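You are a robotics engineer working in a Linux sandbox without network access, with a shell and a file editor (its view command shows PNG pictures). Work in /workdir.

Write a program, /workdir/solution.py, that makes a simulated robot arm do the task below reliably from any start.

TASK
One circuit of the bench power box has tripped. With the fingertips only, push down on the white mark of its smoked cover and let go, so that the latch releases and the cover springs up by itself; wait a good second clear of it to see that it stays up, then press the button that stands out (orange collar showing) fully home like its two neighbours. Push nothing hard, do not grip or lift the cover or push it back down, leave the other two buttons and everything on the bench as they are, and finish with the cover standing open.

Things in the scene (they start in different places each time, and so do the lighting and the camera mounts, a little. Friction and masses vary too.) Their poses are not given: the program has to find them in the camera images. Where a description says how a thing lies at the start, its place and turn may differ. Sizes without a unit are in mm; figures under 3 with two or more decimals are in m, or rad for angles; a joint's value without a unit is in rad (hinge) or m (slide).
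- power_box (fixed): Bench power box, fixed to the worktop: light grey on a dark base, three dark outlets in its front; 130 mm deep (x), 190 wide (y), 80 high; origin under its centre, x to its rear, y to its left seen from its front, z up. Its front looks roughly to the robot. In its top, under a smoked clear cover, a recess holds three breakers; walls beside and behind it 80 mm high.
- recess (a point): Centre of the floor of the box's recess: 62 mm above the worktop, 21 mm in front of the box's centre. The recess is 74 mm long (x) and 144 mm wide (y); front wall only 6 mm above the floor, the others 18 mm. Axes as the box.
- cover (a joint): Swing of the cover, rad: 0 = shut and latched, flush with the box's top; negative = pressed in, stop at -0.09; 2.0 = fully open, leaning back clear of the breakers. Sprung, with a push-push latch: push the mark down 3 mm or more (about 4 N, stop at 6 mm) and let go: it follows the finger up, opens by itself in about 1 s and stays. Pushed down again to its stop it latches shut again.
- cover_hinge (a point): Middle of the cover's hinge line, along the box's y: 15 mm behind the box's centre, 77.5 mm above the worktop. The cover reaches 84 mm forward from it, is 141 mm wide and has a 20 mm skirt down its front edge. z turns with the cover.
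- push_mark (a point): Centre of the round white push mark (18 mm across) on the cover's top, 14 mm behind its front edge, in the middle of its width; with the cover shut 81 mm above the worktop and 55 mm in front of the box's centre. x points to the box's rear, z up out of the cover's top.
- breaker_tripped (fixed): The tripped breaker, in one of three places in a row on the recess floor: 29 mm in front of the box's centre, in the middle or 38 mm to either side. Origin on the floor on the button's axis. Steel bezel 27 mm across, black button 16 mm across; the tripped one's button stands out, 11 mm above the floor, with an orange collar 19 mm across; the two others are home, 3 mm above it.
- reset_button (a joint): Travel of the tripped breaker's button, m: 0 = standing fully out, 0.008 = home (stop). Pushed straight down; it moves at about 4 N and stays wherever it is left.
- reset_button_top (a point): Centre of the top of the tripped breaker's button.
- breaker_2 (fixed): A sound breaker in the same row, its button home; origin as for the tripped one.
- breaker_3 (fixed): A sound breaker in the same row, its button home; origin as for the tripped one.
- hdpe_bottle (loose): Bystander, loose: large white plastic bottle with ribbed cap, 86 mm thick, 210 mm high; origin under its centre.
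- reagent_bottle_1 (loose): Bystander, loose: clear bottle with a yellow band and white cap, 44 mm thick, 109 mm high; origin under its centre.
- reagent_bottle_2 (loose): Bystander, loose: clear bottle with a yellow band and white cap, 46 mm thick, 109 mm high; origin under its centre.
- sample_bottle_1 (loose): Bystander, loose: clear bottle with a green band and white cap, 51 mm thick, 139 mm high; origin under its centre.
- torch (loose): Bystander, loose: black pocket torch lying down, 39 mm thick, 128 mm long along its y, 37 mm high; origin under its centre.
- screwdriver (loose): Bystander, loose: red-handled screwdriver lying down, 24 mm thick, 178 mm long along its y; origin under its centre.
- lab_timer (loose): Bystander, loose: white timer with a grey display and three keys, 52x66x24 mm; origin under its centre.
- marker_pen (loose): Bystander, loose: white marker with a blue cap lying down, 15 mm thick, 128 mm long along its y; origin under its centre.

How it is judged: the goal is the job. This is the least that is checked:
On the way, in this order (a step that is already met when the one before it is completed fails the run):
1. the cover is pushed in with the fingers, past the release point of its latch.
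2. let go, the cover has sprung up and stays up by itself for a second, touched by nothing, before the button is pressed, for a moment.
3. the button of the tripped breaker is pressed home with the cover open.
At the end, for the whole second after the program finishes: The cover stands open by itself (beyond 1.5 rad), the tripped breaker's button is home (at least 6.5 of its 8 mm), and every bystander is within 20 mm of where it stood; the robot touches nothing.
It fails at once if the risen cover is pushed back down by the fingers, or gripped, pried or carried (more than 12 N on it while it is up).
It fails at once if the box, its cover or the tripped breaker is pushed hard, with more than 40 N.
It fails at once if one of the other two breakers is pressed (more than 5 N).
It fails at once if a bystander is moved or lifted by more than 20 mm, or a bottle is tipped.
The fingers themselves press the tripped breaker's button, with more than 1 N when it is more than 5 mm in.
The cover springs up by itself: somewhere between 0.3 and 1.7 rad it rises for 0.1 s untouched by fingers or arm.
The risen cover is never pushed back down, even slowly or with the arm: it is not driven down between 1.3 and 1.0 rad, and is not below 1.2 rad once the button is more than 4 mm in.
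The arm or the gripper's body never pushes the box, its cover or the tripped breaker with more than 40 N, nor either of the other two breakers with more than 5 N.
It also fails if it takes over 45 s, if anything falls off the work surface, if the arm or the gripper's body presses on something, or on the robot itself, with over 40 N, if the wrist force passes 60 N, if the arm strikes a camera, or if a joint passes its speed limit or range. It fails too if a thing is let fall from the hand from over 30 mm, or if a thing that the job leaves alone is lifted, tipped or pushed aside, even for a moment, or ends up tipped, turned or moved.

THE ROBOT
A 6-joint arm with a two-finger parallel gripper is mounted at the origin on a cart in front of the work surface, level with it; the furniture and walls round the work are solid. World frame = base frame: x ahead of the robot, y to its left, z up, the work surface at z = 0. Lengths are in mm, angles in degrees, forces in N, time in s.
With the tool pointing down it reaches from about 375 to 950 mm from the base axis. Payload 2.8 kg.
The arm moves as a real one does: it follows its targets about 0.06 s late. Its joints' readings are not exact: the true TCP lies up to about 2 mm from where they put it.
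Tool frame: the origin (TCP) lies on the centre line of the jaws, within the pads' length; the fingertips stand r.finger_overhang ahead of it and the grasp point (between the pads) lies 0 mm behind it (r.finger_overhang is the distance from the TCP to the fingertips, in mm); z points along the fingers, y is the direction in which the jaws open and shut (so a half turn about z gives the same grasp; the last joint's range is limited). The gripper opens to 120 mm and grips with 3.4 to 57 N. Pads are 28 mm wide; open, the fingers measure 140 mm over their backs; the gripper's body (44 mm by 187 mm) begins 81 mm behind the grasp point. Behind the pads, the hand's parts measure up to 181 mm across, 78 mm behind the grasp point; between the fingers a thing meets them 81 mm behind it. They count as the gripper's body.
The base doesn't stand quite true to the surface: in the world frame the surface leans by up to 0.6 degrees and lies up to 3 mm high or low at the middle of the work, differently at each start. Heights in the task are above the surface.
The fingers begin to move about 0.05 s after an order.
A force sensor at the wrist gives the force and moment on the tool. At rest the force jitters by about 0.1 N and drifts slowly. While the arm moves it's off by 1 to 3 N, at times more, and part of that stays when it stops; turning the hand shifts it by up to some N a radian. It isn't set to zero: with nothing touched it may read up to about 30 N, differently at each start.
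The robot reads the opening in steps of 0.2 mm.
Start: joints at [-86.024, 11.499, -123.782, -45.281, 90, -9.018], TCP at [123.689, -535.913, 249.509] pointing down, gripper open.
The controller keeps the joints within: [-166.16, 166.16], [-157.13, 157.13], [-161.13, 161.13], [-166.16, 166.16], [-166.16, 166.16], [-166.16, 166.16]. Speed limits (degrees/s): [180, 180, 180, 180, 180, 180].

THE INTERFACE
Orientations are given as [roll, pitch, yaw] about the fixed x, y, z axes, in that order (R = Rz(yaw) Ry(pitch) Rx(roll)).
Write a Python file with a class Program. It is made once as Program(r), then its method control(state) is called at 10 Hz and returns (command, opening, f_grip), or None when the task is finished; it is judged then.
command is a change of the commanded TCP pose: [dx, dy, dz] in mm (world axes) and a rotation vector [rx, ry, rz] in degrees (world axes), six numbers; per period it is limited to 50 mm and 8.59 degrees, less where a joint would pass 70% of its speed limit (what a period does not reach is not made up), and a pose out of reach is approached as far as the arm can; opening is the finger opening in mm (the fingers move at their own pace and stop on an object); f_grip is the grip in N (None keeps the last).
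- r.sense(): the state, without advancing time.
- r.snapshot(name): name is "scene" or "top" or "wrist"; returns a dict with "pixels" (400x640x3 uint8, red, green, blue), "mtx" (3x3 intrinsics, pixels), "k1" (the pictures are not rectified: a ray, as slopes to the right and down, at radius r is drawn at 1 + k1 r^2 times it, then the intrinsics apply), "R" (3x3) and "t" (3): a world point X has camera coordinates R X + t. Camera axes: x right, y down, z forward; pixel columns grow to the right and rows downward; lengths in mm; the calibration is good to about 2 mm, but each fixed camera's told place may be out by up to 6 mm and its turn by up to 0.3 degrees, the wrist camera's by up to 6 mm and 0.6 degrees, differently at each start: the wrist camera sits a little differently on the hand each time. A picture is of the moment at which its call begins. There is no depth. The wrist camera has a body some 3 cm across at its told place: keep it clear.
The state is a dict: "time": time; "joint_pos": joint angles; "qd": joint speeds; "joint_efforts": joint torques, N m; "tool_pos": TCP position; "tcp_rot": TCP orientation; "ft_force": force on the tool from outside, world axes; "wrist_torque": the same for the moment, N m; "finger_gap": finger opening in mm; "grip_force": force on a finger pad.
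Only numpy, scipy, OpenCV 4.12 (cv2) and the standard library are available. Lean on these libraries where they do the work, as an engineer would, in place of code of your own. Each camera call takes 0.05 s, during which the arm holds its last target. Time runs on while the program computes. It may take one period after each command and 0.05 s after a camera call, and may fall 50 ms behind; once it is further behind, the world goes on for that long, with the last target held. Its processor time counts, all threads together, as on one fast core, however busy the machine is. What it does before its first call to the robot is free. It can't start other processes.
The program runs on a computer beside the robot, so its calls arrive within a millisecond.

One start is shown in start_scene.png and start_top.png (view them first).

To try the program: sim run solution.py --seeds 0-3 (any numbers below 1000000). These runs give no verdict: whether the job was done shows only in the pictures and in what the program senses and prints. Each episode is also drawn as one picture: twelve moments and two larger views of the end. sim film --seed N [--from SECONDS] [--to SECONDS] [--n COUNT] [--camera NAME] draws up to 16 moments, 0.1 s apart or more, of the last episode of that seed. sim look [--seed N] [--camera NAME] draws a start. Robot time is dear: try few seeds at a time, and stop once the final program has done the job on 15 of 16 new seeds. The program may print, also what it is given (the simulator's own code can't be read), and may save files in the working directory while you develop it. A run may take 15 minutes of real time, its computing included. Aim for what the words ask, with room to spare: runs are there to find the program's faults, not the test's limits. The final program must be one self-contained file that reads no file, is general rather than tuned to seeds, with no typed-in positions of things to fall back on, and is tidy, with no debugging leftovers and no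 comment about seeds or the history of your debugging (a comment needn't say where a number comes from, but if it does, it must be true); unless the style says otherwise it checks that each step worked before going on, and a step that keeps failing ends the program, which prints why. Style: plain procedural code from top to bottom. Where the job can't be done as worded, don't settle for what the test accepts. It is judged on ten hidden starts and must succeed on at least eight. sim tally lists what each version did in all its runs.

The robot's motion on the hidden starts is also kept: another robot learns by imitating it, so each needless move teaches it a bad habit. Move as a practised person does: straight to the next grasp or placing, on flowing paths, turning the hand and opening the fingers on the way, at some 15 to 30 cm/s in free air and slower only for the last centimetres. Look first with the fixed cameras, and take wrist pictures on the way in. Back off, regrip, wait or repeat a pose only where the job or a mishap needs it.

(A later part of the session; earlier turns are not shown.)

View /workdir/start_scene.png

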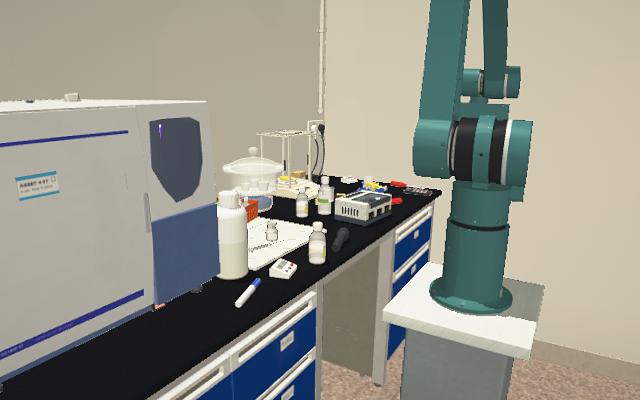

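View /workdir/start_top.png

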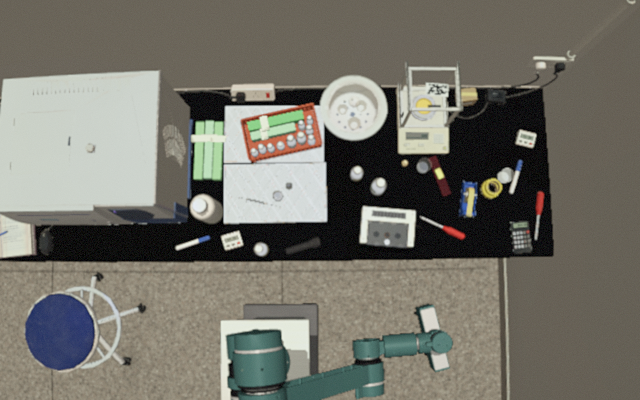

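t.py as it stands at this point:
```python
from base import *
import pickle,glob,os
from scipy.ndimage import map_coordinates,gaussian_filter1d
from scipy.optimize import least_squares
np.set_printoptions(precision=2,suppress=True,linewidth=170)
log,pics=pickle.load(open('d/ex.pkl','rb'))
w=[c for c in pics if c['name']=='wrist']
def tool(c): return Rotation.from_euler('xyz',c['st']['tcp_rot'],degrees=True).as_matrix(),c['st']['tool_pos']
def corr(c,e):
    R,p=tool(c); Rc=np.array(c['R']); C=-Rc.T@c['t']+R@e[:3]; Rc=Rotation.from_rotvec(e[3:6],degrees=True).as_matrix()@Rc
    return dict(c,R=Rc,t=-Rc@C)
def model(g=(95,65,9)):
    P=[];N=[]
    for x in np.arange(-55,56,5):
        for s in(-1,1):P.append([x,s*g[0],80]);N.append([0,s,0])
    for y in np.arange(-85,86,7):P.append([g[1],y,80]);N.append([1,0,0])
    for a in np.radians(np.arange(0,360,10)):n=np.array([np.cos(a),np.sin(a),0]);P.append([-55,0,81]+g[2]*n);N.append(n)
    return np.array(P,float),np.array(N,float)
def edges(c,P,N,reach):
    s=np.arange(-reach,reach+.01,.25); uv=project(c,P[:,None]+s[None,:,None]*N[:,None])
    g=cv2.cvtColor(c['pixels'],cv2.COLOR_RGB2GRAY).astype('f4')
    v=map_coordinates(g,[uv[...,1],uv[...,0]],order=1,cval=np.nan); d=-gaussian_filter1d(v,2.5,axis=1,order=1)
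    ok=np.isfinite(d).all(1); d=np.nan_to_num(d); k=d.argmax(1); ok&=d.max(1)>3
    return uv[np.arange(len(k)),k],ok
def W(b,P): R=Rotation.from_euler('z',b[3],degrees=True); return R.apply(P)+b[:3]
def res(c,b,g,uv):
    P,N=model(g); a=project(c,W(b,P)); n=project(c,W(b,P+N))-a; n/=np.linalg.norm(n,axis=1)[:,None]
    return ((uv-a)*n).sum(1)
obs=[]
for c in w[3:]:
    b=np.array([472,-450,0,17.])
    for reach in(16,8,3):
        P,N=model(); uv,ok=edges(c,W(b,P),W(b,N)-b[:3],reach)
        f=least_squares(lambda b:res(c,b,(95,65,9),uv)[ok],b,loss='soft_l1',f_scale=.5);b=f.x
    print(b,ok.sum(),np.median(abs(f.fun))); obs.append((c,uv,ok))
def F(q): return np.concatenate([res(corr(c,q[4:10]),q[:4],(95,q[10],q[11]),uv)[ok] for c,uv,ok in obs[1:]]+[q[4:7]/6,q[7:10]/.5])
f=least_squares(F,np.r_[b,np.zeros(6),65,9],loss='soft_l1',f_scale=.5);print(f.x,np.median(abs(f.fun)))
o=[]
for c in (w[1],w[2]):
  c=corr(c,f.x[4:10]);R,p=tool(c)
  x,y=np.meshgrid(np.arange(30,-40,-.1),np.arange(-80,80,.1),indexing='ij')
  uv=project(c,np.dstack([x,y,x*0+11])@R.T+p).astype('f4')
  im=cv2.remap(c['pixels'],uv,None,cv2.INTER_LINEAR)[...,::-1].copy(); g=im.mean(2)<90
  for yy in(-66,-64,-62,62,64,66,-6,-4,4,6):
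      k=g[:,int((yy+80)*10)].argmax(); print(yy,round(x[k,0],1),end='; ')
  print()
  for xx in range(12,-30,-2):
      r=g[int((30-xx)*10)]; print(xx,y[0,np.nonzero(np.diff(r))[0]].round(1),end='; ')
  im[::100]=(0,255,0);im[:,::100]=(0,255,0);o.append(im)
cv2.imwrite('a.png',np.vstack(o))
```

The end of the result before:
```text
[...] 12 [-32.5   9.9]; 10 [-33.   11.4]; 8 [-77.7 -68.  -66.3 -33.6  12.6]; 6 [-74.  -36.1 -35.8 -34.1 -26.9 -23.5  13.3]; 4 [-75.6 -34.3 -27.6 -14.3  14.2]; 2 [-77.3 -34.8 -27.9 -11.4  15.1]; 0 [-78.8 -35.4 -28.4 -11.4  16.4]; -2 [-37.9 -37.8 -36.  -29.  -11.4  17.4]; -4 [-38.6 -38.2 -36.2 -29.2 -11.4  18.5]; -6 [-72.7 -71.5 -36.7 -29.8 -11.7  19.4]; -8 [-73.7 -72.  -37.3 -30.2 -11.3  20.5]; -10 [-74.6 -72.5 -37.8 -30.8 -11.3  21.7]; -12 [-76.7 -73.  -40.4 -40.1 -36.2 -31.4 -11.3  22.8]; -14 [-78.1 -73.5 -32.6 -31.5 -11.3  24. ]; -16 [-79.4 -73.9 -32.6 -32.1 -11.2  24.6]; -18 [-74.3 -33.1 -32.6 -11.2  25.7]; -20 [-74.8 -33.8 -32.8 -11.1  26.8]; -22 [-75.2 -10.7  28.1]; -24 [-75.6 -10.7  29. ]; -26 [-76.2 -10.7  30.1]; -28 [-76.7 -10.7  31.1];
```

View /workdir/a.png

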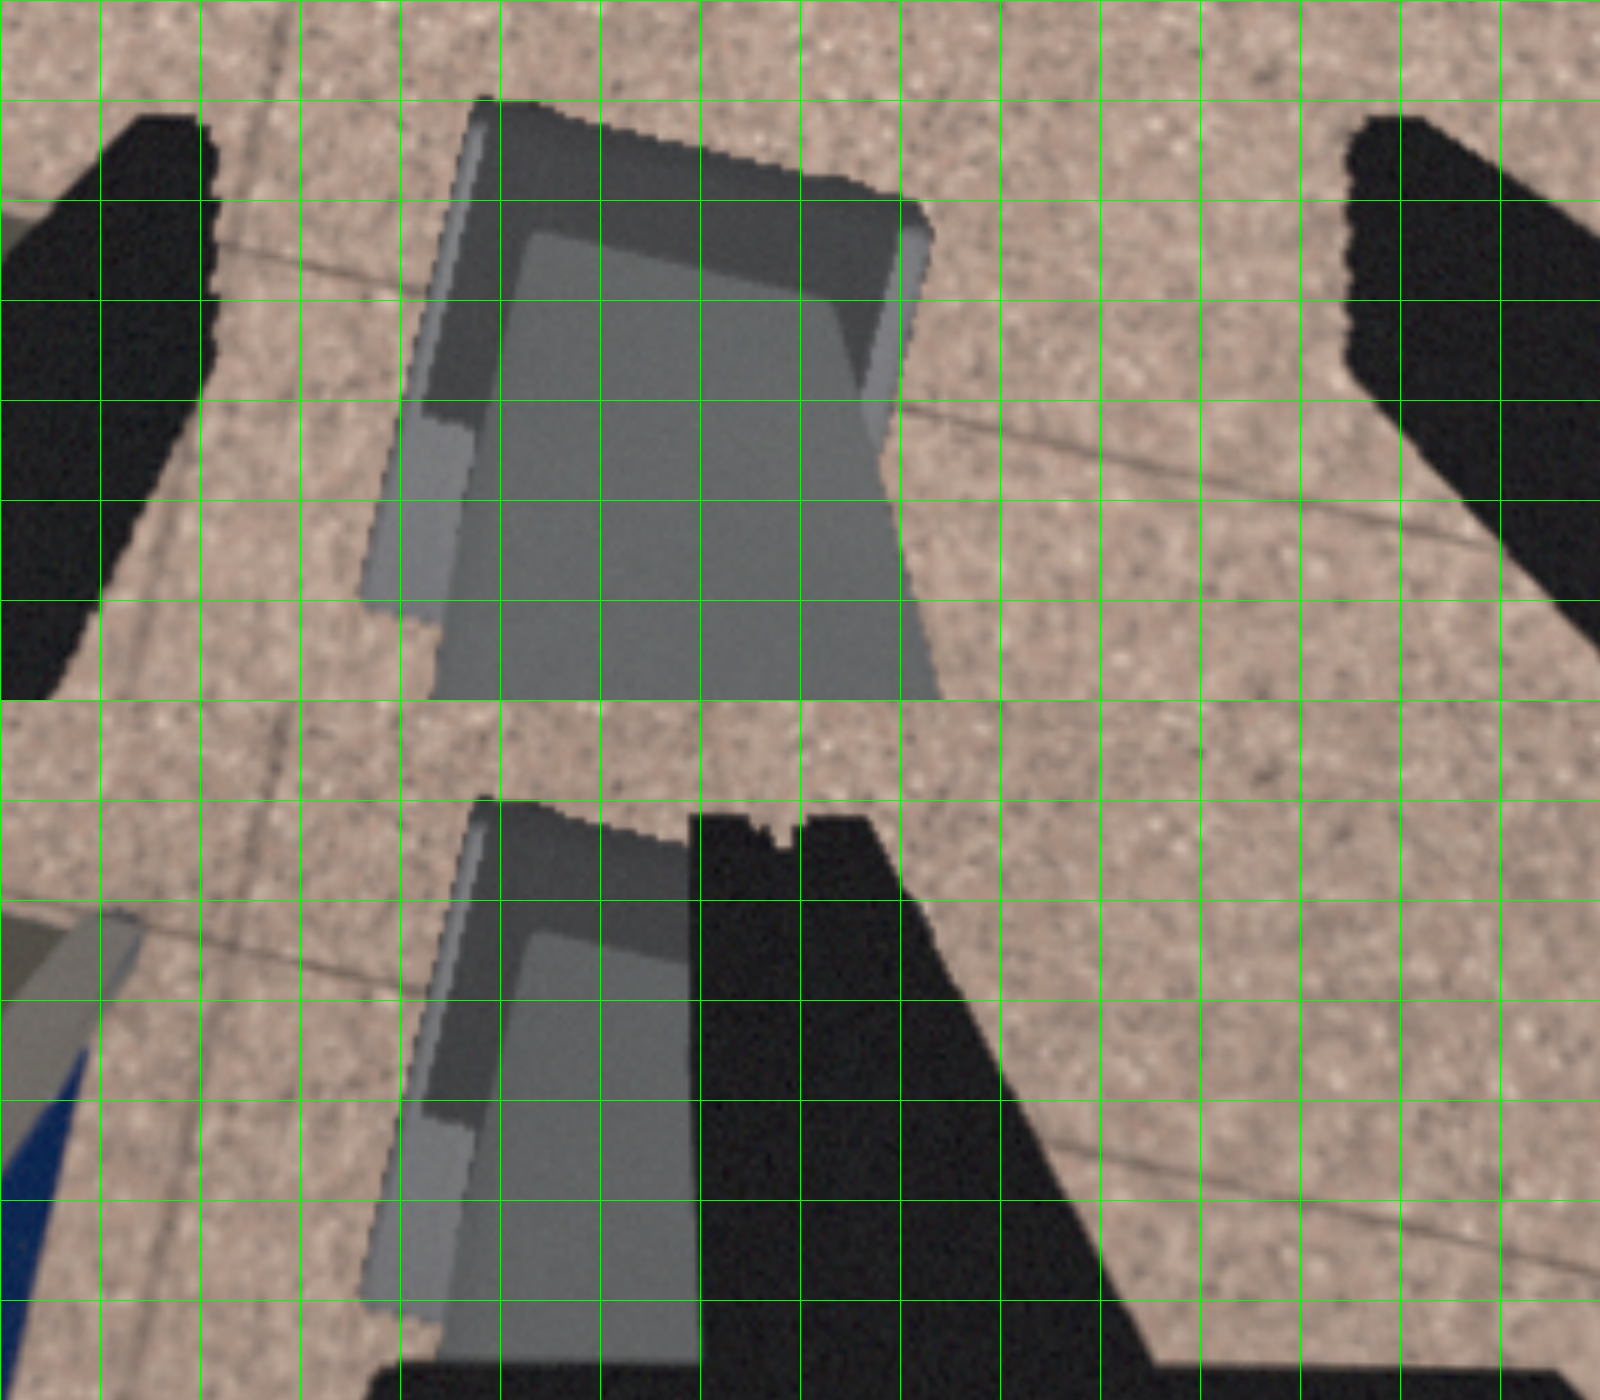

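```bash
cd /workdir; cat > solution.py <<'E'
"""Reset the tripped breaker of the bench power box.

The top camera finds the box and the wrist camera refines its pose on the way in.
The shut fingertips push the cover's mark, step out of the cover's swing, wait to
see it stay up, and press the button with the orange collar home by feel.
Lengths are in mm, angles in degrees, forces in N, times in s.
"""
from types import SimpleNamespace

import cv2
import numpy as np
from scipy.ndimage import gaussian_filter1d, map_coordinates
from scipy.optimize import least_squares
from scipy.spatial.transform import Rotation

cv2.setNumThreads(1)

# The robot.
PERIOD = 0.1
START_POS = np.array([123.689, -535.913, 249.509])  # first commanded TCP pose
START_YAW = -86.024 + 9.018                         # first joint minus last joint
TIP_HALF_WIDTH = 13.5
GRIP = 20.0
UP = np.array([0.0, 0.0, 1.0])

# The box, in its own frame.
BOX_HALF_DEPTH, BOX_HALF_WIDTH, BOX_TOP = 65.0, 95.0, 80.0
MARK, MARK_RADIUS = np.array([-55.0, 0.0, 81.0]), 9.0
BUTTONS = np.array([[-29.0, y, 73.0] for y in (-38.0, 0.0, 38.0)])  # tops, standing out
BUTTON_TRAVEL = 8.0

# Fingertip stations, in the box's frame.
LOOK_POINT = np.array([-80.0, 0.0, 150.0])
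WAIT_POINT = np.array([-108.0, 0.0, 118.0])


class StepFailed(Exception):
    """A step did not work; the message says why."""


# ---------------------------------------------------------------- seeing

def project(cam, points):
    """Pixel coordinates of world points."""
    p = points @ np.asarray(cam["R"]).T + cam["t"]
    slopes = p[..., :2] / p[..., 2:]
    slopes = slopes * (1 + cam["k1"] * (slopes ** 2).sum(-1, keepdims=True))
    mtx = np.asarray(cam["mtx"])
    return slopes * np.diag(mtx)[:2] + mtx[:2, 2]


def sample(cam, image, points):
    """Values of a one-channel image where the points appear; NaN outside it."""
    uv = project(cam, points)
    return map_coordinates(image, [uv[..., 1], uv[..., 0]], order=1, cval=np.nan)


def grey(cam):
    return cv2.cvtColor(cam["pixels"], cv2.COLOR_RGB2GRAY).astype(np.float32)


def from_box(box, points):
    """World position of points in the frame of a box at (x, y, z, yaw)."""
    return points @ Rotation.from_euler("z", box[3], degrees=True).as_matrix().T + box[:3]


def ring(radius):
    angles = np.radians(np.arange(0, 360, 10))
    return radius * np.column_stack([np.cos(angles), np.sin(angles), 0 * angles])


def box_template(yaw, step):
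    """The box's top on the dark bench as seen from above, `step` mm to a pixel."""
    size = 2 * int(112 / step) + 1
    axis = (np.arange(2 * size) - size + 0.5) * step / 2
    wx, wy = np.meshgrid(axis, axis, indexing="ij")
    c, s = np.cos(np.radians(yaw)), np.sin(np.radians(yaw))
    x, y = c * wx + s * wy, c * wy - s * wx
    shade = np.zeros(x.shape, np.float32)
    shade[(abs(x) < BOX_HALF_DEPTH) & (abs(y) < BOX_HALF_WIDTH)] = 1.0
    shade[(x > -69) & (x < 16) & (abs(y) < 72)] = 0.4  # cover
    shade[(x > 31) & (x < 51) & (abs(y) < 58)] = 0.4   # vent
    shade[np.hypot(x - MARK[0], y) < MARK_RADIUS] = 1.0
    return cv2.resize(shade, (size, size), interpolation=cv2.INTER_AREA)


def match_box(cam, xs, ys, yaws):
    """Best (score, x, y, yaw) of the template in the plane of the box's top."""
    plane = np.stack(np.meshgrid(xs, ys, [BOX_TOP], indexing="ij"), -1)[:, :, 0]
    view = np.nan_to_num(sample(cam, grey(cam), plane))
    matches = []
    for yaw in yaws:
        template = box_template(yaw, xs[1] - xs[0])
        scores = cv2.matchTemplate(view, template, cv2.TM_CCOEFF_NORMED)
        _, score, _, (col, row) = cv2.minMaxLoc(scores)
        half = len(template) // 2
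        matches.append((score, xs[row + half], ys[col + half], yaw))
    return max(matches)


def find_box(cam):
    """Rough pose of the box, searched over all the bench that the arm can reach."""
    _, x, y, yaw = match_box(cam, np.arange(150, 1050, 5.0), np.arange(-1000, 1000, 5.0),
                             range(-90, 91, 6))
    near = np.arange(-130, 131, 2.0)
    score, x, y, yaw = match_box(cam, x + near, y + near, yaw + np.arange(-5, 6.0))
    if score < 0.7:
        raise StepFailed(f"the top camera does not show the box (match {score:.2f})")
    return np.array([x, y, 0.0, yaw])


def fit_edges(cam, place, points, to_dark, guess, reaches):
    """Fit an outline to the picture's edges.

    place(params, points) puts the outline in the world. Each point seeks its edge
    along its normal `to_dark`, in one pass for each of `reaches` (mm). Returns the
    parameters and which points lie on an edge.
    """
    image, params = grey(cam), np.array(guess, float)
    for reach in reaches:
        offsets = np.arange(-reach, reach + 0.1, 0.25)
        lines = place(params, points[:, None] + offsets[:, None] * to_dark[:, None])
        fall = np.nan_to_num(-gaussian_filter1d(sample(cam, image, lines), 2.5, axis=1, order=1))
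        found = fall.max(1) > 2.0
        edges = project(cam, lines[np.arange(len(points)), fall.argmax(1)])
        normals = project(cam, lines[:, -1]) - project(cam, lines[:, 0])
        normals /= np.linalg.norm(normals, axis=1, keepdims=True)

        def misfit(p):
            return ((project(cam, place(p, points)) - edges) * normals).sum(1) * found

        params = least_squares(misfit, params, loss="soft_l1", f_scale=0.5, max_nfev=25).x
    return params, found & (abs(misfit(params)) < 1.5)


def tool_rotation(state):
    return Rotation.from_euler("xyz", state["tcp_rot"], degrees=True).as_matrix()


def wrist_camera_error(r):
    """How far from their true place the wrist camera shows the open fingertips (tool axes)."""
    state, cam = r.sense(), r.snapshot("wrist")
    inner, z = state["finger_gap"] / 2, r.finger_overhang
    points, to_dark = [], []
    for side in (-1, 1):
        for x in np.linspace(-7, 7, 10):
            points.append([x, side * inner, z])
            to_dark.append([0, side, 0])
        for y in np.linspace(3, 6.5, 6):
            points.append([TIP_HALF_WIDTH, side * (inner + y), z])
            to_dark.append([-1, 0, 0])
    rotation = tool_rotation(state)
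    error, on_edge = fit_edges(cam, lambda shift, p: (p + shift) @ rotation.T + state["tool_pos"],
                               np.array(points), np.array(to_dark), np.zeros(3), (11, 11, 3))
    if on_edge.mean() < 0.7 or np.linalg.norm(error) > 14:
        raise StepFailed("the wrist camera does not show the fingertips where they belong")
    return error


def wrist_picture(r, camera_error):
    """A wrist picture with the camera's place corrected."""
    rotation, cam = tool_rotation(r.sense()), r.snapshot("wrist")
    return dict(cam, t=cam["t"] + np.asarray(cam["R"]) @ rotation @ camera_error)


def refine_box(cam, box):
    """Pose of the box from the sides and rear of its top and from the push mark."""
    points, to_dark = list(MARK + ring(MARK_RADIUS)), list(ring(1.0))
    on_mark = len(points)
    for x in np.arange(-55, 56, 5):
        for side in (-1, 1):
            points.append([x, side * BOX_HALF_WIDTH, BOX_TOP])
            to_dark.append([0, side, 0])
    for y in np.arange(-84, 85, 6):
        points.append([BOX_HALF_DEPTH, y, BOX_TOP])
        to_dark.append([1, 0, 0])
    box, on_edge = fit_edges(cam, from_box, np.array(points), np.array(to_dark), box, (20, 8, 3))
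    if on_edge[:on_mark].mean() < 0.6 or on_edge[on_mark:].mean() < 0.5:
        raise StepFailed("the wrist camera does not show the box with its cover shut")
    return box


def collar_strengths(cam, box):
    """How orange the collar's place is at each of the three breakers."""
    red, _, blue = cv2.split(cam["pixels"].astype(np.float32))
    orange = (red - blue) / (red + blue + 20)
    band = np.vstack([ring(radius) for radius in np.arange(7.0, 13.0, 0.5)])
    return np.array([np.percentile(sample(cam, orange, from_box(box, top + band)), 90)
                     for top in BUTTONS])


# ---------------------------------------------------------------- moving

def step(arm, shift, turn=0.0):
    """Command one period's motion, with the fingers shut."""
    arm.tip, arm.yaw, arm.velocity = arm.tip + shift, arm.yaw + turn, shift / PERIOD
    yield np.r_[shift, 0.0, 0.0, turn], 0.0, GRIP


def hold(arm, seconds):
    for _ in range(round(seconds / PERIOD)):
        yield from step(arm, np.zeros(3))


def glide(arm, goal, seconds, end_velocity=(0, 0, 0), yaw=None):
    """Carry the fingertips on from their present velocity to the goal, on a cubic curve."""
    count = int(np.ceil(seconds / PERIOD - 1e-6))
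    times = np.arange(count + 1) * PERIOD
    ends = [np.r_[arm.tip, arm.yaw], np.r_[goal, arm.yaw if yaw is None else yaw]]
    rates = [np.r_[arm.velocity, 0.0], np.r_[end_velocity, 0.0]]
    path = CubicHermiteSpline(times[[0, -1]], ends, rates)(times)
    for change in np.diff(path, axis=0):
        yield from step(arm, change[:3], change[3])
    arm.velocity = np.array(end_velocity, float)


def fingertips(r):
    state = r.sense()
    return state["tool_pos"] + r.finger_overhang * tool_rotation(state)[:, 2]


def press(r, arm, target, limit):
    zero = r.sense()["ft_force"][2]
    for i in range(40):
        yield from step(arm, -1.2 * UP if i<4 else -0.8*UP)
        force = r.sense()["ft_force"][2] - zero
        if force > 9 or fingertips(r)[2] < target[2] - limit:
            return


def job(r):
    arm = SimpleNamespace(tip=START_POS - r.finger_overhang * UP, yaw=START_YAW, velocity=np.zeros(3))
    box = find_box(r.snapshot("top"))
    camera_error = wrist_camera_error(r)
    print(box, camera_error)
    look = from_box(box, LOOK_POINT)
    seconds = max(np.linalg.norm(look - arm.tip) / 190, abs(box[3] - arm.yaw) / 50)
    yield from glide(arm, look, seconds, from_box(box, LOOK_POINT + [70, 0, -110]) - look, box[3])
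    cam = wrist_picture(r, camera_error)
    box = refine_box(cam, box)
    print(box, collar_strengths(cam, box))
    mark = from_box(box, MARK)
    yield from glide(arm, mark + 6 * UP, 0.9, -12 * UP, box[3])
    yield from press(r, arm, mark, 8)
    yield from glide(arm, from_box(box, MARK + [-5, 0, 10]), 0.3, from_box(box, MARK + [-90, 0, 110]) - mark)
    yield from glide(arm, from_box(box, WAIT_POINT), 0.5)
    for i in range(8):
        cam = wrist_picture(r, camera_error)
        yield from hold(arm, 0.2)
    s = collar_strengths(cam, box)
    print(s)
    button = from_box(box, BUTTONS[s.argmax()])
    yield from glide(arm, button + 6 * UP, 1.1, -12 * UP)
    yield from press(r, arm, button, 11)
    yield from glide(arm, from_box(box, WAIT_POINT), 1.0)
    cam = wrist_picture(r, camera_error)
    print(collar_strengths(cam, box))


class Program:
    def __init__(self, r):
        self.commands = job(r)

    def control(self, state):
        try:
            return next(self.commands, None)
        except StepFailed as reason:
            print("Stopped:", reason)
            return None
E
sed -i 's/^from scipy.ndimage/from scipy.interpolate import CubicHermiteSpline\nfrom scipy.ndimage/' solution.py
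cat > wrap.txt <<'E'

import pickle as _pk, hashlib as _h
_P=Program
class _R:
    def __init__(s,r): s.r=r; s.finger_overhang=r.finger_overhang; s.pics=[]
    def sense(s): return s.r.sense()
    def snapshot(s,n):
        st=s.r.sense(); c=s.r.snapshot(n); s.pics.append(dict(c,st=st,name=n)); return c
class Program:
    def __init__(s,r): s.r=_R(r); s.p=_P(s.r); s.log=[]
    def control(s,st):
        c=s.p.control(st); s.log.append((st,c))
        if c is None:
            k=_h.md5(s.r.pics[0]['pixels'].tobytes()).hexdigest()[:5]; print('log',k)
            _pk.dump((s.log,s.r.pics),open(f'/workdir/d/r_{k}.pkl','wb'))
        return c
E
cat > t.py <<'E'
from solution import *
import pickle,glob,os,time
np.set_printoptions(precision=2,suppress=True,linewidth=170)
class R:
    finger_overhang=11.
    def sense(s): return d['st']
    def snapshot(s,n): return d[n]
E=[]
for f in sorted(glob.glob('d/c_*.pkl'),key=os.path.getmtime):
    d=pickle.load(open(f,'rb'));t=time.time();b=find_box(d['top']);t1=time.time();e=wrist_camera_error(R());E.append(e);print(b,e,t1-t,time.time()-t1)
print(np.mean(E,0))
log,pics=pickle.load(open('d/ex.pkl','rb'))
for c in [c for c in pics if c['name']=='wrist'][3:]:
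    d={'st':c['st'],'wrist':c};cam=wrist_picture(R(),E[0]);t=time.time();b=refine_box(cam,np.array([472,-450,0,17.]));print(b,time.time()-t,collar_strengths(cam,b))
E
python3 t.py
```

```text
[ 472. -450.    0.   17.] [-1.75  1.61 -4.86] 0.05099630355834961 0.010053396224975586
[ 475. -428.    0.  -10.] [-1.09 -4.06 -4.24] 0.047514915466308594 0.007088661193847656
[ 522. -407.    0.   -5.] [ 1.71  0.07 -5.79] 0.046279191970825195 0.007218122482299805
[ 488. -420.    0.  -21.] [-3.47  0.98 -2.18] 0.04683327674865723 0.006392717361450195
[ 478. -452.    0.  -14.] [ 1.93 -0.06  1.91] 0.04620981216430664 0.00619816780090332
[ 480. -348.    0.  -17.] [ 4.87  1.48 -0.45] 0.047423601150512695 0.007416248321533203
[ 472. -403.    0.   -5.] [ 0.75  1.69 -7.08] 0.048758745193481445 0.006461620330810547
[ 578. -395.    0.  -29.] [ 0.67 -1.54 -4.3 ] 0.050008296966552734 0.008272886276245117
[ 0.45  0.02 -3.37]
Traceback (most recent call last):
  File "/workdir/t.py", line 14, in <module>
    d={'st':c['st'],'wrist':c};cam=wrist_picture(R(),E[0]);t=time.time();b=refine_box(cam,np.array([472,-450,0,17.]));print(b,time.time()-t,collar_strengths(cam,b))
                                                                           ~~~~~~~~~~^^^^^^^^^^^^^^^^^^^^^^^^^^^^^^^^
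  File "/workdir/solution.py", line 180, in refine_box
    raise StepFailed("the wrist camera does not show the box with its cover shut")
solution.StepFailed: the wrist camera does not show the box with its cover shut
```

```bash
cd /workdir; sed -i 's/^TIP_HALF_WIDTH = 13.5/TIP_HALF_WIDTH = 13.0\nTIP_INSET = 1.0                                     # the tips lie this far behind the pads/; s|inner, z = state\["finger_gap"\] / 2,|inner, z = state["finger_gap"] / 2 + TIP_INSET,|; s/np.linspace(3, 6.5, 6)/np.linspace(2, 5.5, 6)/' solution.py; sed -i 's/\[3:\]:/[4:]:/' t.py; python3 t.py; cat solution.py wrap.txt > dev.py; sim run dev.py --seeds 0
cat > l.py <<'E'
import pickle,sys,numpy as np,cv2,glob,os
np.set_printoptions(precision=2,suppress=True,linewidth=170)
f=f'd/r_{sys.argv[1]}.pkl'
log,pics=pickle.load(open(f,'rb'))
p=np.array([123.689, -535.913, 249.509])
for st,c in log:
    print(round(st['time'],2),p-[0,0,11],st['tool_pos']-p,'z',round(st['tool_pos'][2]-11,2),st['ft_force'],st['tcp_rot'])
    if c: p=p+c[0][:3]
im=[c['pixels'][...,::-1] for c in pics[2:]]
if len(im)%2: im.append(im[-1]*0)
cv2.imwrite('b.png',np.vstack([np.hstack(im[i:i+2]) for i in range(0,len(im),2)]))
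E
python3 l.py $(ls -t d/r_* | head -1 | cut -c5-9)
```

View /workdir/b.png

```text
[ 472. -450.    0.   17.] [-2.27  1.85 -2.41] 0.050993919372558594 0.0074732303619384766
[ 475. -428.    0.  -10.] [-1.64 -3.85 -1.4 ] 0.04854750633239746 0.007232189178466797
[ 522. -407.    0.   -5.] [ 1.19  0.31 -3.18] 0.04828214645385742 0.006061553955078125
[ 488. -420.    0.  -21.] [-3.94  1.29  0.34] 0.049941301345825195 0.007064342498779297
[ 478. -452.    0.  -14.] [1.45 0.16 4.88] 0.049602508544921875 0.007688999176025391
[ 480. -348.    0.  -17.] [4.19 1.8  2.11] 0.04981565475463867 0.00765228271484375
[ 472. -403.    0.   -5.] [ 0.27  1.93 -4.4 ] 0.049062252044677734 0.006568193435668945
[ 578. -395.    0.  -29.] [ 0.15 -1.33 -1.8 ] 0.048955678939819336 0.006178140640258789
[-0.08  0.27 -0.73]
[ 465.6  -450.54   -6.55   16.81] 0.011006832122802734 [ 0.2  -0.04 -0.03]
[ 465.06 -451.41   -6.39   16.82] 0.011272192001342773 [ 0.22 -0.03 -0.03]
[ 467.34 -448.47   -5.08   16.67] 0.011135101318359375 [ 0.19 -0.04 -0.03]
[ 466.47 -454.9    -5.83   16.95] 0.01180720329284668 [ 0.2  -0.03 -0.04]
[ 465.62 -451.61   -6.28   17.22] 0.011940479278564453 [ 0.23 -0.03 -0.04]
seed 0: ran (10.7 s)
  peaks (forces smoothed over 0.04 s; joint_speed as a share of its limit): {'wrist_N': 17.7, 'joint_speed': 0.3}
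  printed:
    [ 472. -450.    0.   17.] [-2.86491936  1.71230708 -1.66884786]
    [ 466.00589331 -451.53638314   -5.4328315    16.69812138] [ 0.23123018 -0.03227511 -0.03306861]
    [0.79628503 0.00576751 0.0056719 ]
    [0.00889329 0.00517599 0.00551133]
    log 0def8
seed 0 drawn, picture: /workdir/pics/film_10_0.png
1 run
0.0 [ 123.69 -535.91  238.51] [-0.35  4.87 -6.75] z 231.76 [ 3.09  5.86 -9.81] [-179.85    0.94  -77.  ]
0.2 [ 125.53 -535.51  238.35] [-2.19  4.48 -6.6 ] z 231.75 [ 2.38  6.44 -9.76] [-179.85    0.94  -76.8 ]
0.3 [ 130.83 -534.37  237.85] [-4.87  3.67 -5.77] z 232.08 [ 2.22  5.78 -8.68] [-179.85    0.89  -75.4 ]
0.4 [ 139.21 -532.55  236.97] [-6.22  2.88 -4.31] z 232.66 [ 1.22  5.43 -8.13] [-179.85    0.73  -72.62]
0.5 [ 150.31 -530.13  235.71] [-7.6   2.49 -2.74] z 232.96 [ 1.94  5.8  -8.94] [-179.85    0.59  -68.71]
0.6 [ 163.76 -527.19  234.01] [-8.73  1.61 -0.92] z 233.09 [ 0.44  5.3  -9.05] [-179.87    0.4   -63.81]
0.7 [ 179.21 -523.8   231.86] [-9.82  1.42 -0.69] z 231.18 [-0.07  5.43 -9.06] [-179.83    0.4   -58.09]
0.8 [ 196.28 -520.04  229.24] [-10.72   1.18  -0.42] z 228.82 [ -0.03   5.88 -10.39] [-179.8     0.38  -51.72]
0.9 [ 214.62 -515.99  226.1 ] [-11.45   0.96  -0.12] z 225.98 [-0.67  4.06 -9.79] [-179.77    0.36  -44.84]
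1.0 [ 233.85 -511.71  222.43] [-11.97   0.76   0.19] z 222.61 [  0.49   5.46 -10.53] [-179.74    0.34  -37.64]
1.1 [ 253.62 -507.29  218.19] [-12.31   0.61   0.49] z 218.67 [-0.22  4.72 -9.76] [-179.7     0.32  -30.26]
1.2 [ 273.56 -502.8   213.36] [-12.47   0.5    0.79] z 214.14 [ 0.75  6.16 -9.93] [-179.67    0.29  -22.89]
1.3 [ 293.31 -498.31  207.9 ] [-12.43   0.42   1.12] z 209.02 [-3.32  3.71 -9.77] [-179.65    0.26  -15.67]
1.4 [ 312.5  -493.91  201.8 ] [-12.18   0.4    1.44] z 203.24 [ -1.4    6.02 -10.1 ] [-179.62    0.23   -8.79]
1.5 [ 330.76 -489.66  195.02] [-11.73   0.41   1.78] z 196.8 [-0.95  4.86 -9.32] [-179.6     0.2    -2.39]
1.6 [ 347.74 -485.64  187.54] [-11.1    0.45   2.13] z 189.67 [-1.69  4.37 -8.53] [-179.58    0.17    3.35]
1.7 [ 363.07 -481.93  179.32] [-10.24   0.55   2.5 ] z 181.82 [-1.82  2.72 -9.43] [-179.57    0.15    8.27]
1.8 [ 376.38 -478.6   170.35] [-9.17  0.69  2.87] z 173.22 [-3.01  3.18 -9.7 ] [-179.57    0.13   12.21]
1.9 [ 387.31 -475.73  160.58] [-7.76  0.7   3.39] z 163.97 [-1.35  1.93 -9.31] [-179.6     0.1    15.02]
2.0 [ 395.5  -473.39  150.  ] [-5.35 -0.03  4.52] z 154.52 [-1.7   1.66 -8.81] [-179.78    0.05   16.52]
2.15 [ 401.4  -471.57  139.08] [-3.57 -1.33  6.1 ] z 145.18 [-2.98  1.55 -8.02] [179.95   0.01  17.14]
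2.25 [ 405.84 -470.15  128.47] [-2.47 -0.83  5.51] z 133.98 [-1.46  1.85 -8.61] [-179.99    0.     17.08]
2.35 [ 409.04 -469.09  118.39] [-2.    0.06  4.08] z 122.47 [ -1.9    2.09 -10.04] [-179.87    0.03   17.02]
2.45 [ 411.2  -468.34  109.07] [-1.17 -0.16  4.02] z 113.09 [-2.28  2.75 -9.82] [-179.94    0.01   16.95]
2.55 [ 412.5  -467.84  100.72] [-0.73 -0.08  3.58] z 104.3 [-2.36  1.93 -9.58] [-179.94    0.02   16.89]
2.65 [ 413.17 -467.54   93.58] [-0.41 -0.03  3.04] z 96.62 [-1.72  1.86 -9.44] [-179.95    0.01   16.82]
2.75 [ 413.39 -467.4    87.85] [-0.2  -0.01  2.39] z 90.25 [ -1.86   2.71 -10.45] [-179.96    0.01   16.77]
2.85 [ 413.37 -467.34   83.78] [-0.1   0.01  1.63] z 85.41 [-2.16  1.29 -9.23] [-179.97    0.01   16.73]
2.95 [ 413.33 -467.34   81.57] [-0.07 -0.01  0.76] z 82.33 [-1.97  2.13 -9.21] [-179.98    0.01   16.7 ]
3.05 [ 413.33 -467.34   80.37] [ 0.03 -0.2   0.82] z 81.19 [-3.55  3.38 -6.38] [179.96   0.01  16.7 ]
3.15 [ 413.33 -467.34   79.17] [ 0.13 -0.36  1.2 ] z 80.37 [-3.82  3.88 -6.01] [179.92  -0.01  16.71]
3.25 [ 413.33 -467.34   77.97] [ 0.12 -0.35  1.15] z 79.12 [-3.75  3.38 -5.34] [179.92  -0.01  16.71]
3.35 [ 413.33 -467.34   76.77] [ 0.12 -0.34  1.06] z 77.82 [-3.86  2.85 -5.31] [179.93  -0.01  16.71]
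3.45 [ 413.33 -467.34   75.97] [ 0.15 -0.32  0.73] z 76.69 [-3.48  2.84 -5.46] [179.94  -0.01  16.7 ]
3.55 [ 413.33 -467.34   75.17] [ 0.17 -0.3   0.73] z 75.9 [-3.01  2.54 -5.76] [179.94  -0.02  16.71]
3.65 [ 413.33 -467.34   74.37] [ 0.25 -0.44  1.34] z 75.71 [-7.2   7.39  2.5 ] [179.87  -0.02  16.73]
3.75 [ 414.   -467.14   74.47] [-0.39 -0.67  1.19] z 75.67 [-8.75  8.75  4.7 ] [179.84   0.    16.72]
3.85 [ 413.61 -467.25   77.6 ] [ 0.01 -0.54 -1.93] z 75.67 [-9.34  8.2   5.31] [179.82   0.04  16.71]
3.95 [ 408.54 -468.78   85.57] [ 4.9   1.19 -7.73] z 77.83 [-2.89  1.99 -9.3 ] [179.91   0.03  16.68]
4.05 [ 398.24 -471.87   95.42] [11.43  1.59 -6.28] z 89.13 [ 0.35  2.38 -7.72] [179.69  -0.19  17.  ]
4.15 [ 386.15 -475.49  102.99] [10.62  1.25 -3.23] z 99.76 [-0.24  0.93 -8.15] [179.66  -0.18  16.9 ]
4.25 [ 374.61 -478.95  108.34] [ 7.34  1.17 -2.31] z 106.03 [-2.82  0.14 -8.45] [179.83  -0.01  16.75]
4.35 [ 365.96 -481.55  111.52] [ 4.63  0.65 -1.18] z 110.34 [-2.26  0.68 -9.98] [179.89  -0.01  16.66]
4.45 [ 362.56 -482.57  112.57] [ 1.29 -0.38 -0.03] z 112.54 [-2.17  1.81 -9.66] [179.91  -0.    16.6 ]
4.6 [ 362.56 -482.57  112.57] [-0.16 -0.11 -0.02] z 112.55 [-1.71  2.35 -9.5 ] [180.    -0.01  16.67]
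4.7 [ 362.56 -482.57  112.57] [-0.33 -0.35  0.07] z 112.64 [-2.54  1.6  -9.21] [179.99   0.    16.65]
4.85 [ 362.56 -482.57  112.57] [-0.24 -0.29  0.07] z 112.63 [-2.11  1.48 -9.55] [179.99  -0.    16.66]
4.95 [ 362.56 -482.57  112.57] [-0.33 -0.31  0.02] z 112.58 [-2.23  1.91 -9.57] [179.99   0.    16.66]
5.1 [ 362.56 -482.57  112.57] [-0.3  -0.28  0.03] z 112.6 [-2.43  1.78 -9.69] [179.99   0.    16.66]
5.2 [ 362.56 -482.57  112.57] [-0.27 -0.27  0.03] z 112.59 [-2.42  1.62 -9.73] [179.99  -0.    16.66]
5.35 [ 362.56 -482.57  112.57] [-0.28 -0.28  0.03] z 112.59 [-2.17  1.99 -9.12] [179.99  -0.    16.66]
5.45 [ 362.56 -482.57  112.57] [-0.26 -0.26  0.04] z 112.6 [-2.32  1.84 -9.35] [179.99  -0.    16.67]
5.6 [ 362.56 -482.57  112.57] [-0.28 -0.27  0.02] z 112.59 [-2.41  1.57 -9.52] [179.99  -0.    16.66]
5.7 [ 362.56 -482.57  112.57] [-0.26 -0.25  0.03] z 112.59 [-2.42  1.91 -9.46] [179.99  -0.    16.66]
5.85 [ 362.56 -482.57  112.57] [-0.27 -0.26  0.03] z 112.6 [-2.23  1.75 -9.5 ] [179.99  -0.    16.66]
5.95 [ 362.56 -482.57  112.57] [-0.27 -0.27  0.03] z 112.6 [-2.09  1.74 -9.48] [179.99  -0.    16.66]
6.1 [ 362.56 -482.57  112.57] [-0.26 -0.27  0.03] z 112.6 [-2.21  2.03 -9.32] [179.99  -0.    16.66]
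6.2 [ 362.56 -482.57  112.57] [-0.27 -0.27  0.03] z 112.6 [-2.21  1.9  -9.41] [179.99  -0.    16.66]
6.35 [ 362.56 -482.57  112.57] [-0.27 -0.26  0.03] z 112.6 [-2.19  1.91 -9.34] [179.99  -0.    16.66]
6.45 [ 362.56 -482.57  112.57] [-0.26 -0.27  0.04] z 112.6 [-2.28  1.88 -9.51] [179.99  -0.    16.66]
6.55 [ 364.58 -482.89  111.76] [-2.28  0.05  0.85] z 112.61 [-2.21  1.74 -9.44] [179.99  -0.    16.66]
6.65 [ 370.11 -483.76  109.53] [-5.54  1.78  2.46] z 111.99 [-2.06  2.14 -9.45] [-179.95    0.02   16.68]
6.75 [ 378.37 -485.07  106.16] [-5.97  1.11  3.51] z 109.67 [-2.37  1.13 -8.85] [179.94  -0.    16.67]
6.85 [ 388.58 -486.68  101.96] [-6.07  1.05  3.16] z 105.11 [-0.93  1.39 -8.03] [179.97  -0.    16.7 ]
6.95 [ 399.97 -488.49   97.21] [-6.16  1.21  2.62] z 99.82 [-2.63  1.79 -8.62] [-179.98    0.01   16.72]
7.05 [ 411.74 -490.35   92.2 ] [-6.    1.24  2.32] z 94.52 [-2.14  0.96 -8.49] [-179.96    0.01   16.73]
7.15 [ 423.13 -492.15   87.23] [-5.58  1.23  2.07] z 89.3 [-1.44  2.88 -7.85] [-179.95    0.01   16.74]
7.25 [ 433.34 -493.77   82.59] [-4.88  1.12  1.82] z 84.41 [ -2.6    2.47 -10.43] [-179.95    0.01   16.74]
7.35 [ 441.6  -495.07   78.57] [-3.85  0.97  1.44] z 80.01 [-1.18  1.87 -8.56] [-179.95    0.01   16.74]
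7.45 [ 447.13 -495.95   75.47] [-2.46  0.75  0.99] z 76.45 [-2.37  2.94 -9.46] [-179.96    0.01   16.73]
7.55 [ 449.15 -496.27   73.57] [-0.7   0.48  0.41] z 73.97 [-1.55  2.33 -9.55] [-179.95    0.01   16.73]
7.65 [ 449.15 -496.27   72.37] [-0.3   0.22  0.36] z 72.73 [-4.3   3.25 -5.65] [-179.93    0.07   16.7 ]
7.75 [ 449.15 -496.27   71.17] [-0.32  0.24  0.63] z 71.8 [-3.65  2.57 -5.4 ] [-179.88    0.08   16.7 ]
7.85 [ 449.15 -496.27   69.97] [-0.32  0.25  0.57] z 70.54 [-2.59  1.85 -5.27] [-179.85    0.09   16.7 ]
7.95 [ 449.15 -496.27   68.77] [-0.32  0.25  0.4 ] z 69.17 [-3.34  2.59 -5.32] [-179.87    0.08   16.7 ]
8.05 [ 449.15 -496.27   67.97] [-0.32  0.25  0.03] z 67.99 [-3.4   3.05 -5.87] [-179.89    0.07   16.7 ]
8.15 [ 449.15 -496.27   67.17] [-0.31  0.24  0.05] z 67.22 [-4.07  3.1  -5.43] [-179.91    0.07   16.7 ]
8.25 [ 449.15 -496.27   66.37] [-0.31  0.26  0.05] z 66.42 [-3.96  3.03 -5.24] [-179.93    0.06   16.7 ]
8.35 [ 449.15 -496.27   65.57] [-0.27  0.21  0.49] z 66.06 [-7.63  7.19  1.55] [-179.97    0.07   16.71]
8.45 [ 446.72 -495.88   66.24] [ 2.18 -0.2  -0.2 ] z 66.04 [-8.66  9.29  2.25] [179.99   0.05  16.71]
8.55 [ 440.14 -494.84   69.43] [ 8.14 -0.56 -3.3 ] z 66.14 [ 0.63 -0.19 -8.17] [179.93  -0.08  16.8 ]
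8.65 [ 430.44 -493.31   74.54] [ 8.41  1.81 -7.37] z 67.17 [ -2.2   -0.37 -11.89] [-179.65    0.1    16.93]
8.75 [ 418.67 -491.44   80.96] [ 8.22  0.77 -6.2 ] z 74.76 [-0.53  2.31 -8.89] [-179.79    0.06   16.86]
8.85 [ 405.85 -489.42   88.07] [ 7.79 -0.51 -4.56] z 83.51 [ -3.58   2.46 -10.74] [-179.95    0.02   16.76]
8.95 [ 393.04 -487.39   95.26] [ 7.31 -0.9  -3.9 ] z 91.35 [ -4.37   0.54 -10.23] [-179.99    0.     16.72]
9.05 [ 381.26 -485.53  101.91] [ 6.31 -1.01 -3.19] z 98.72 [-3.37  0.66 -8.76] [179.98  -0.    16.7 ]
9.15 [ 371.57 -483.99  107.42] [ 4.99 -1.13 -2.13] z 105.29 [-1.56  1.68 -8.8 ] [179.92  -0.01  16.67]
9.25 [ 364.98 -482.95  111.18] [ 3.37 -1.23 -0.79] z 110.39 [-2.18  1.56 -8.93] [179.83  -0.03  16.66]
9.35 [ 362.56 -482.57  112.57] [ 1.31 -1.17  0.7 ] z 113.27 [-1.84  1.57 -9.24] [179.77  -0.04  16.65]
```

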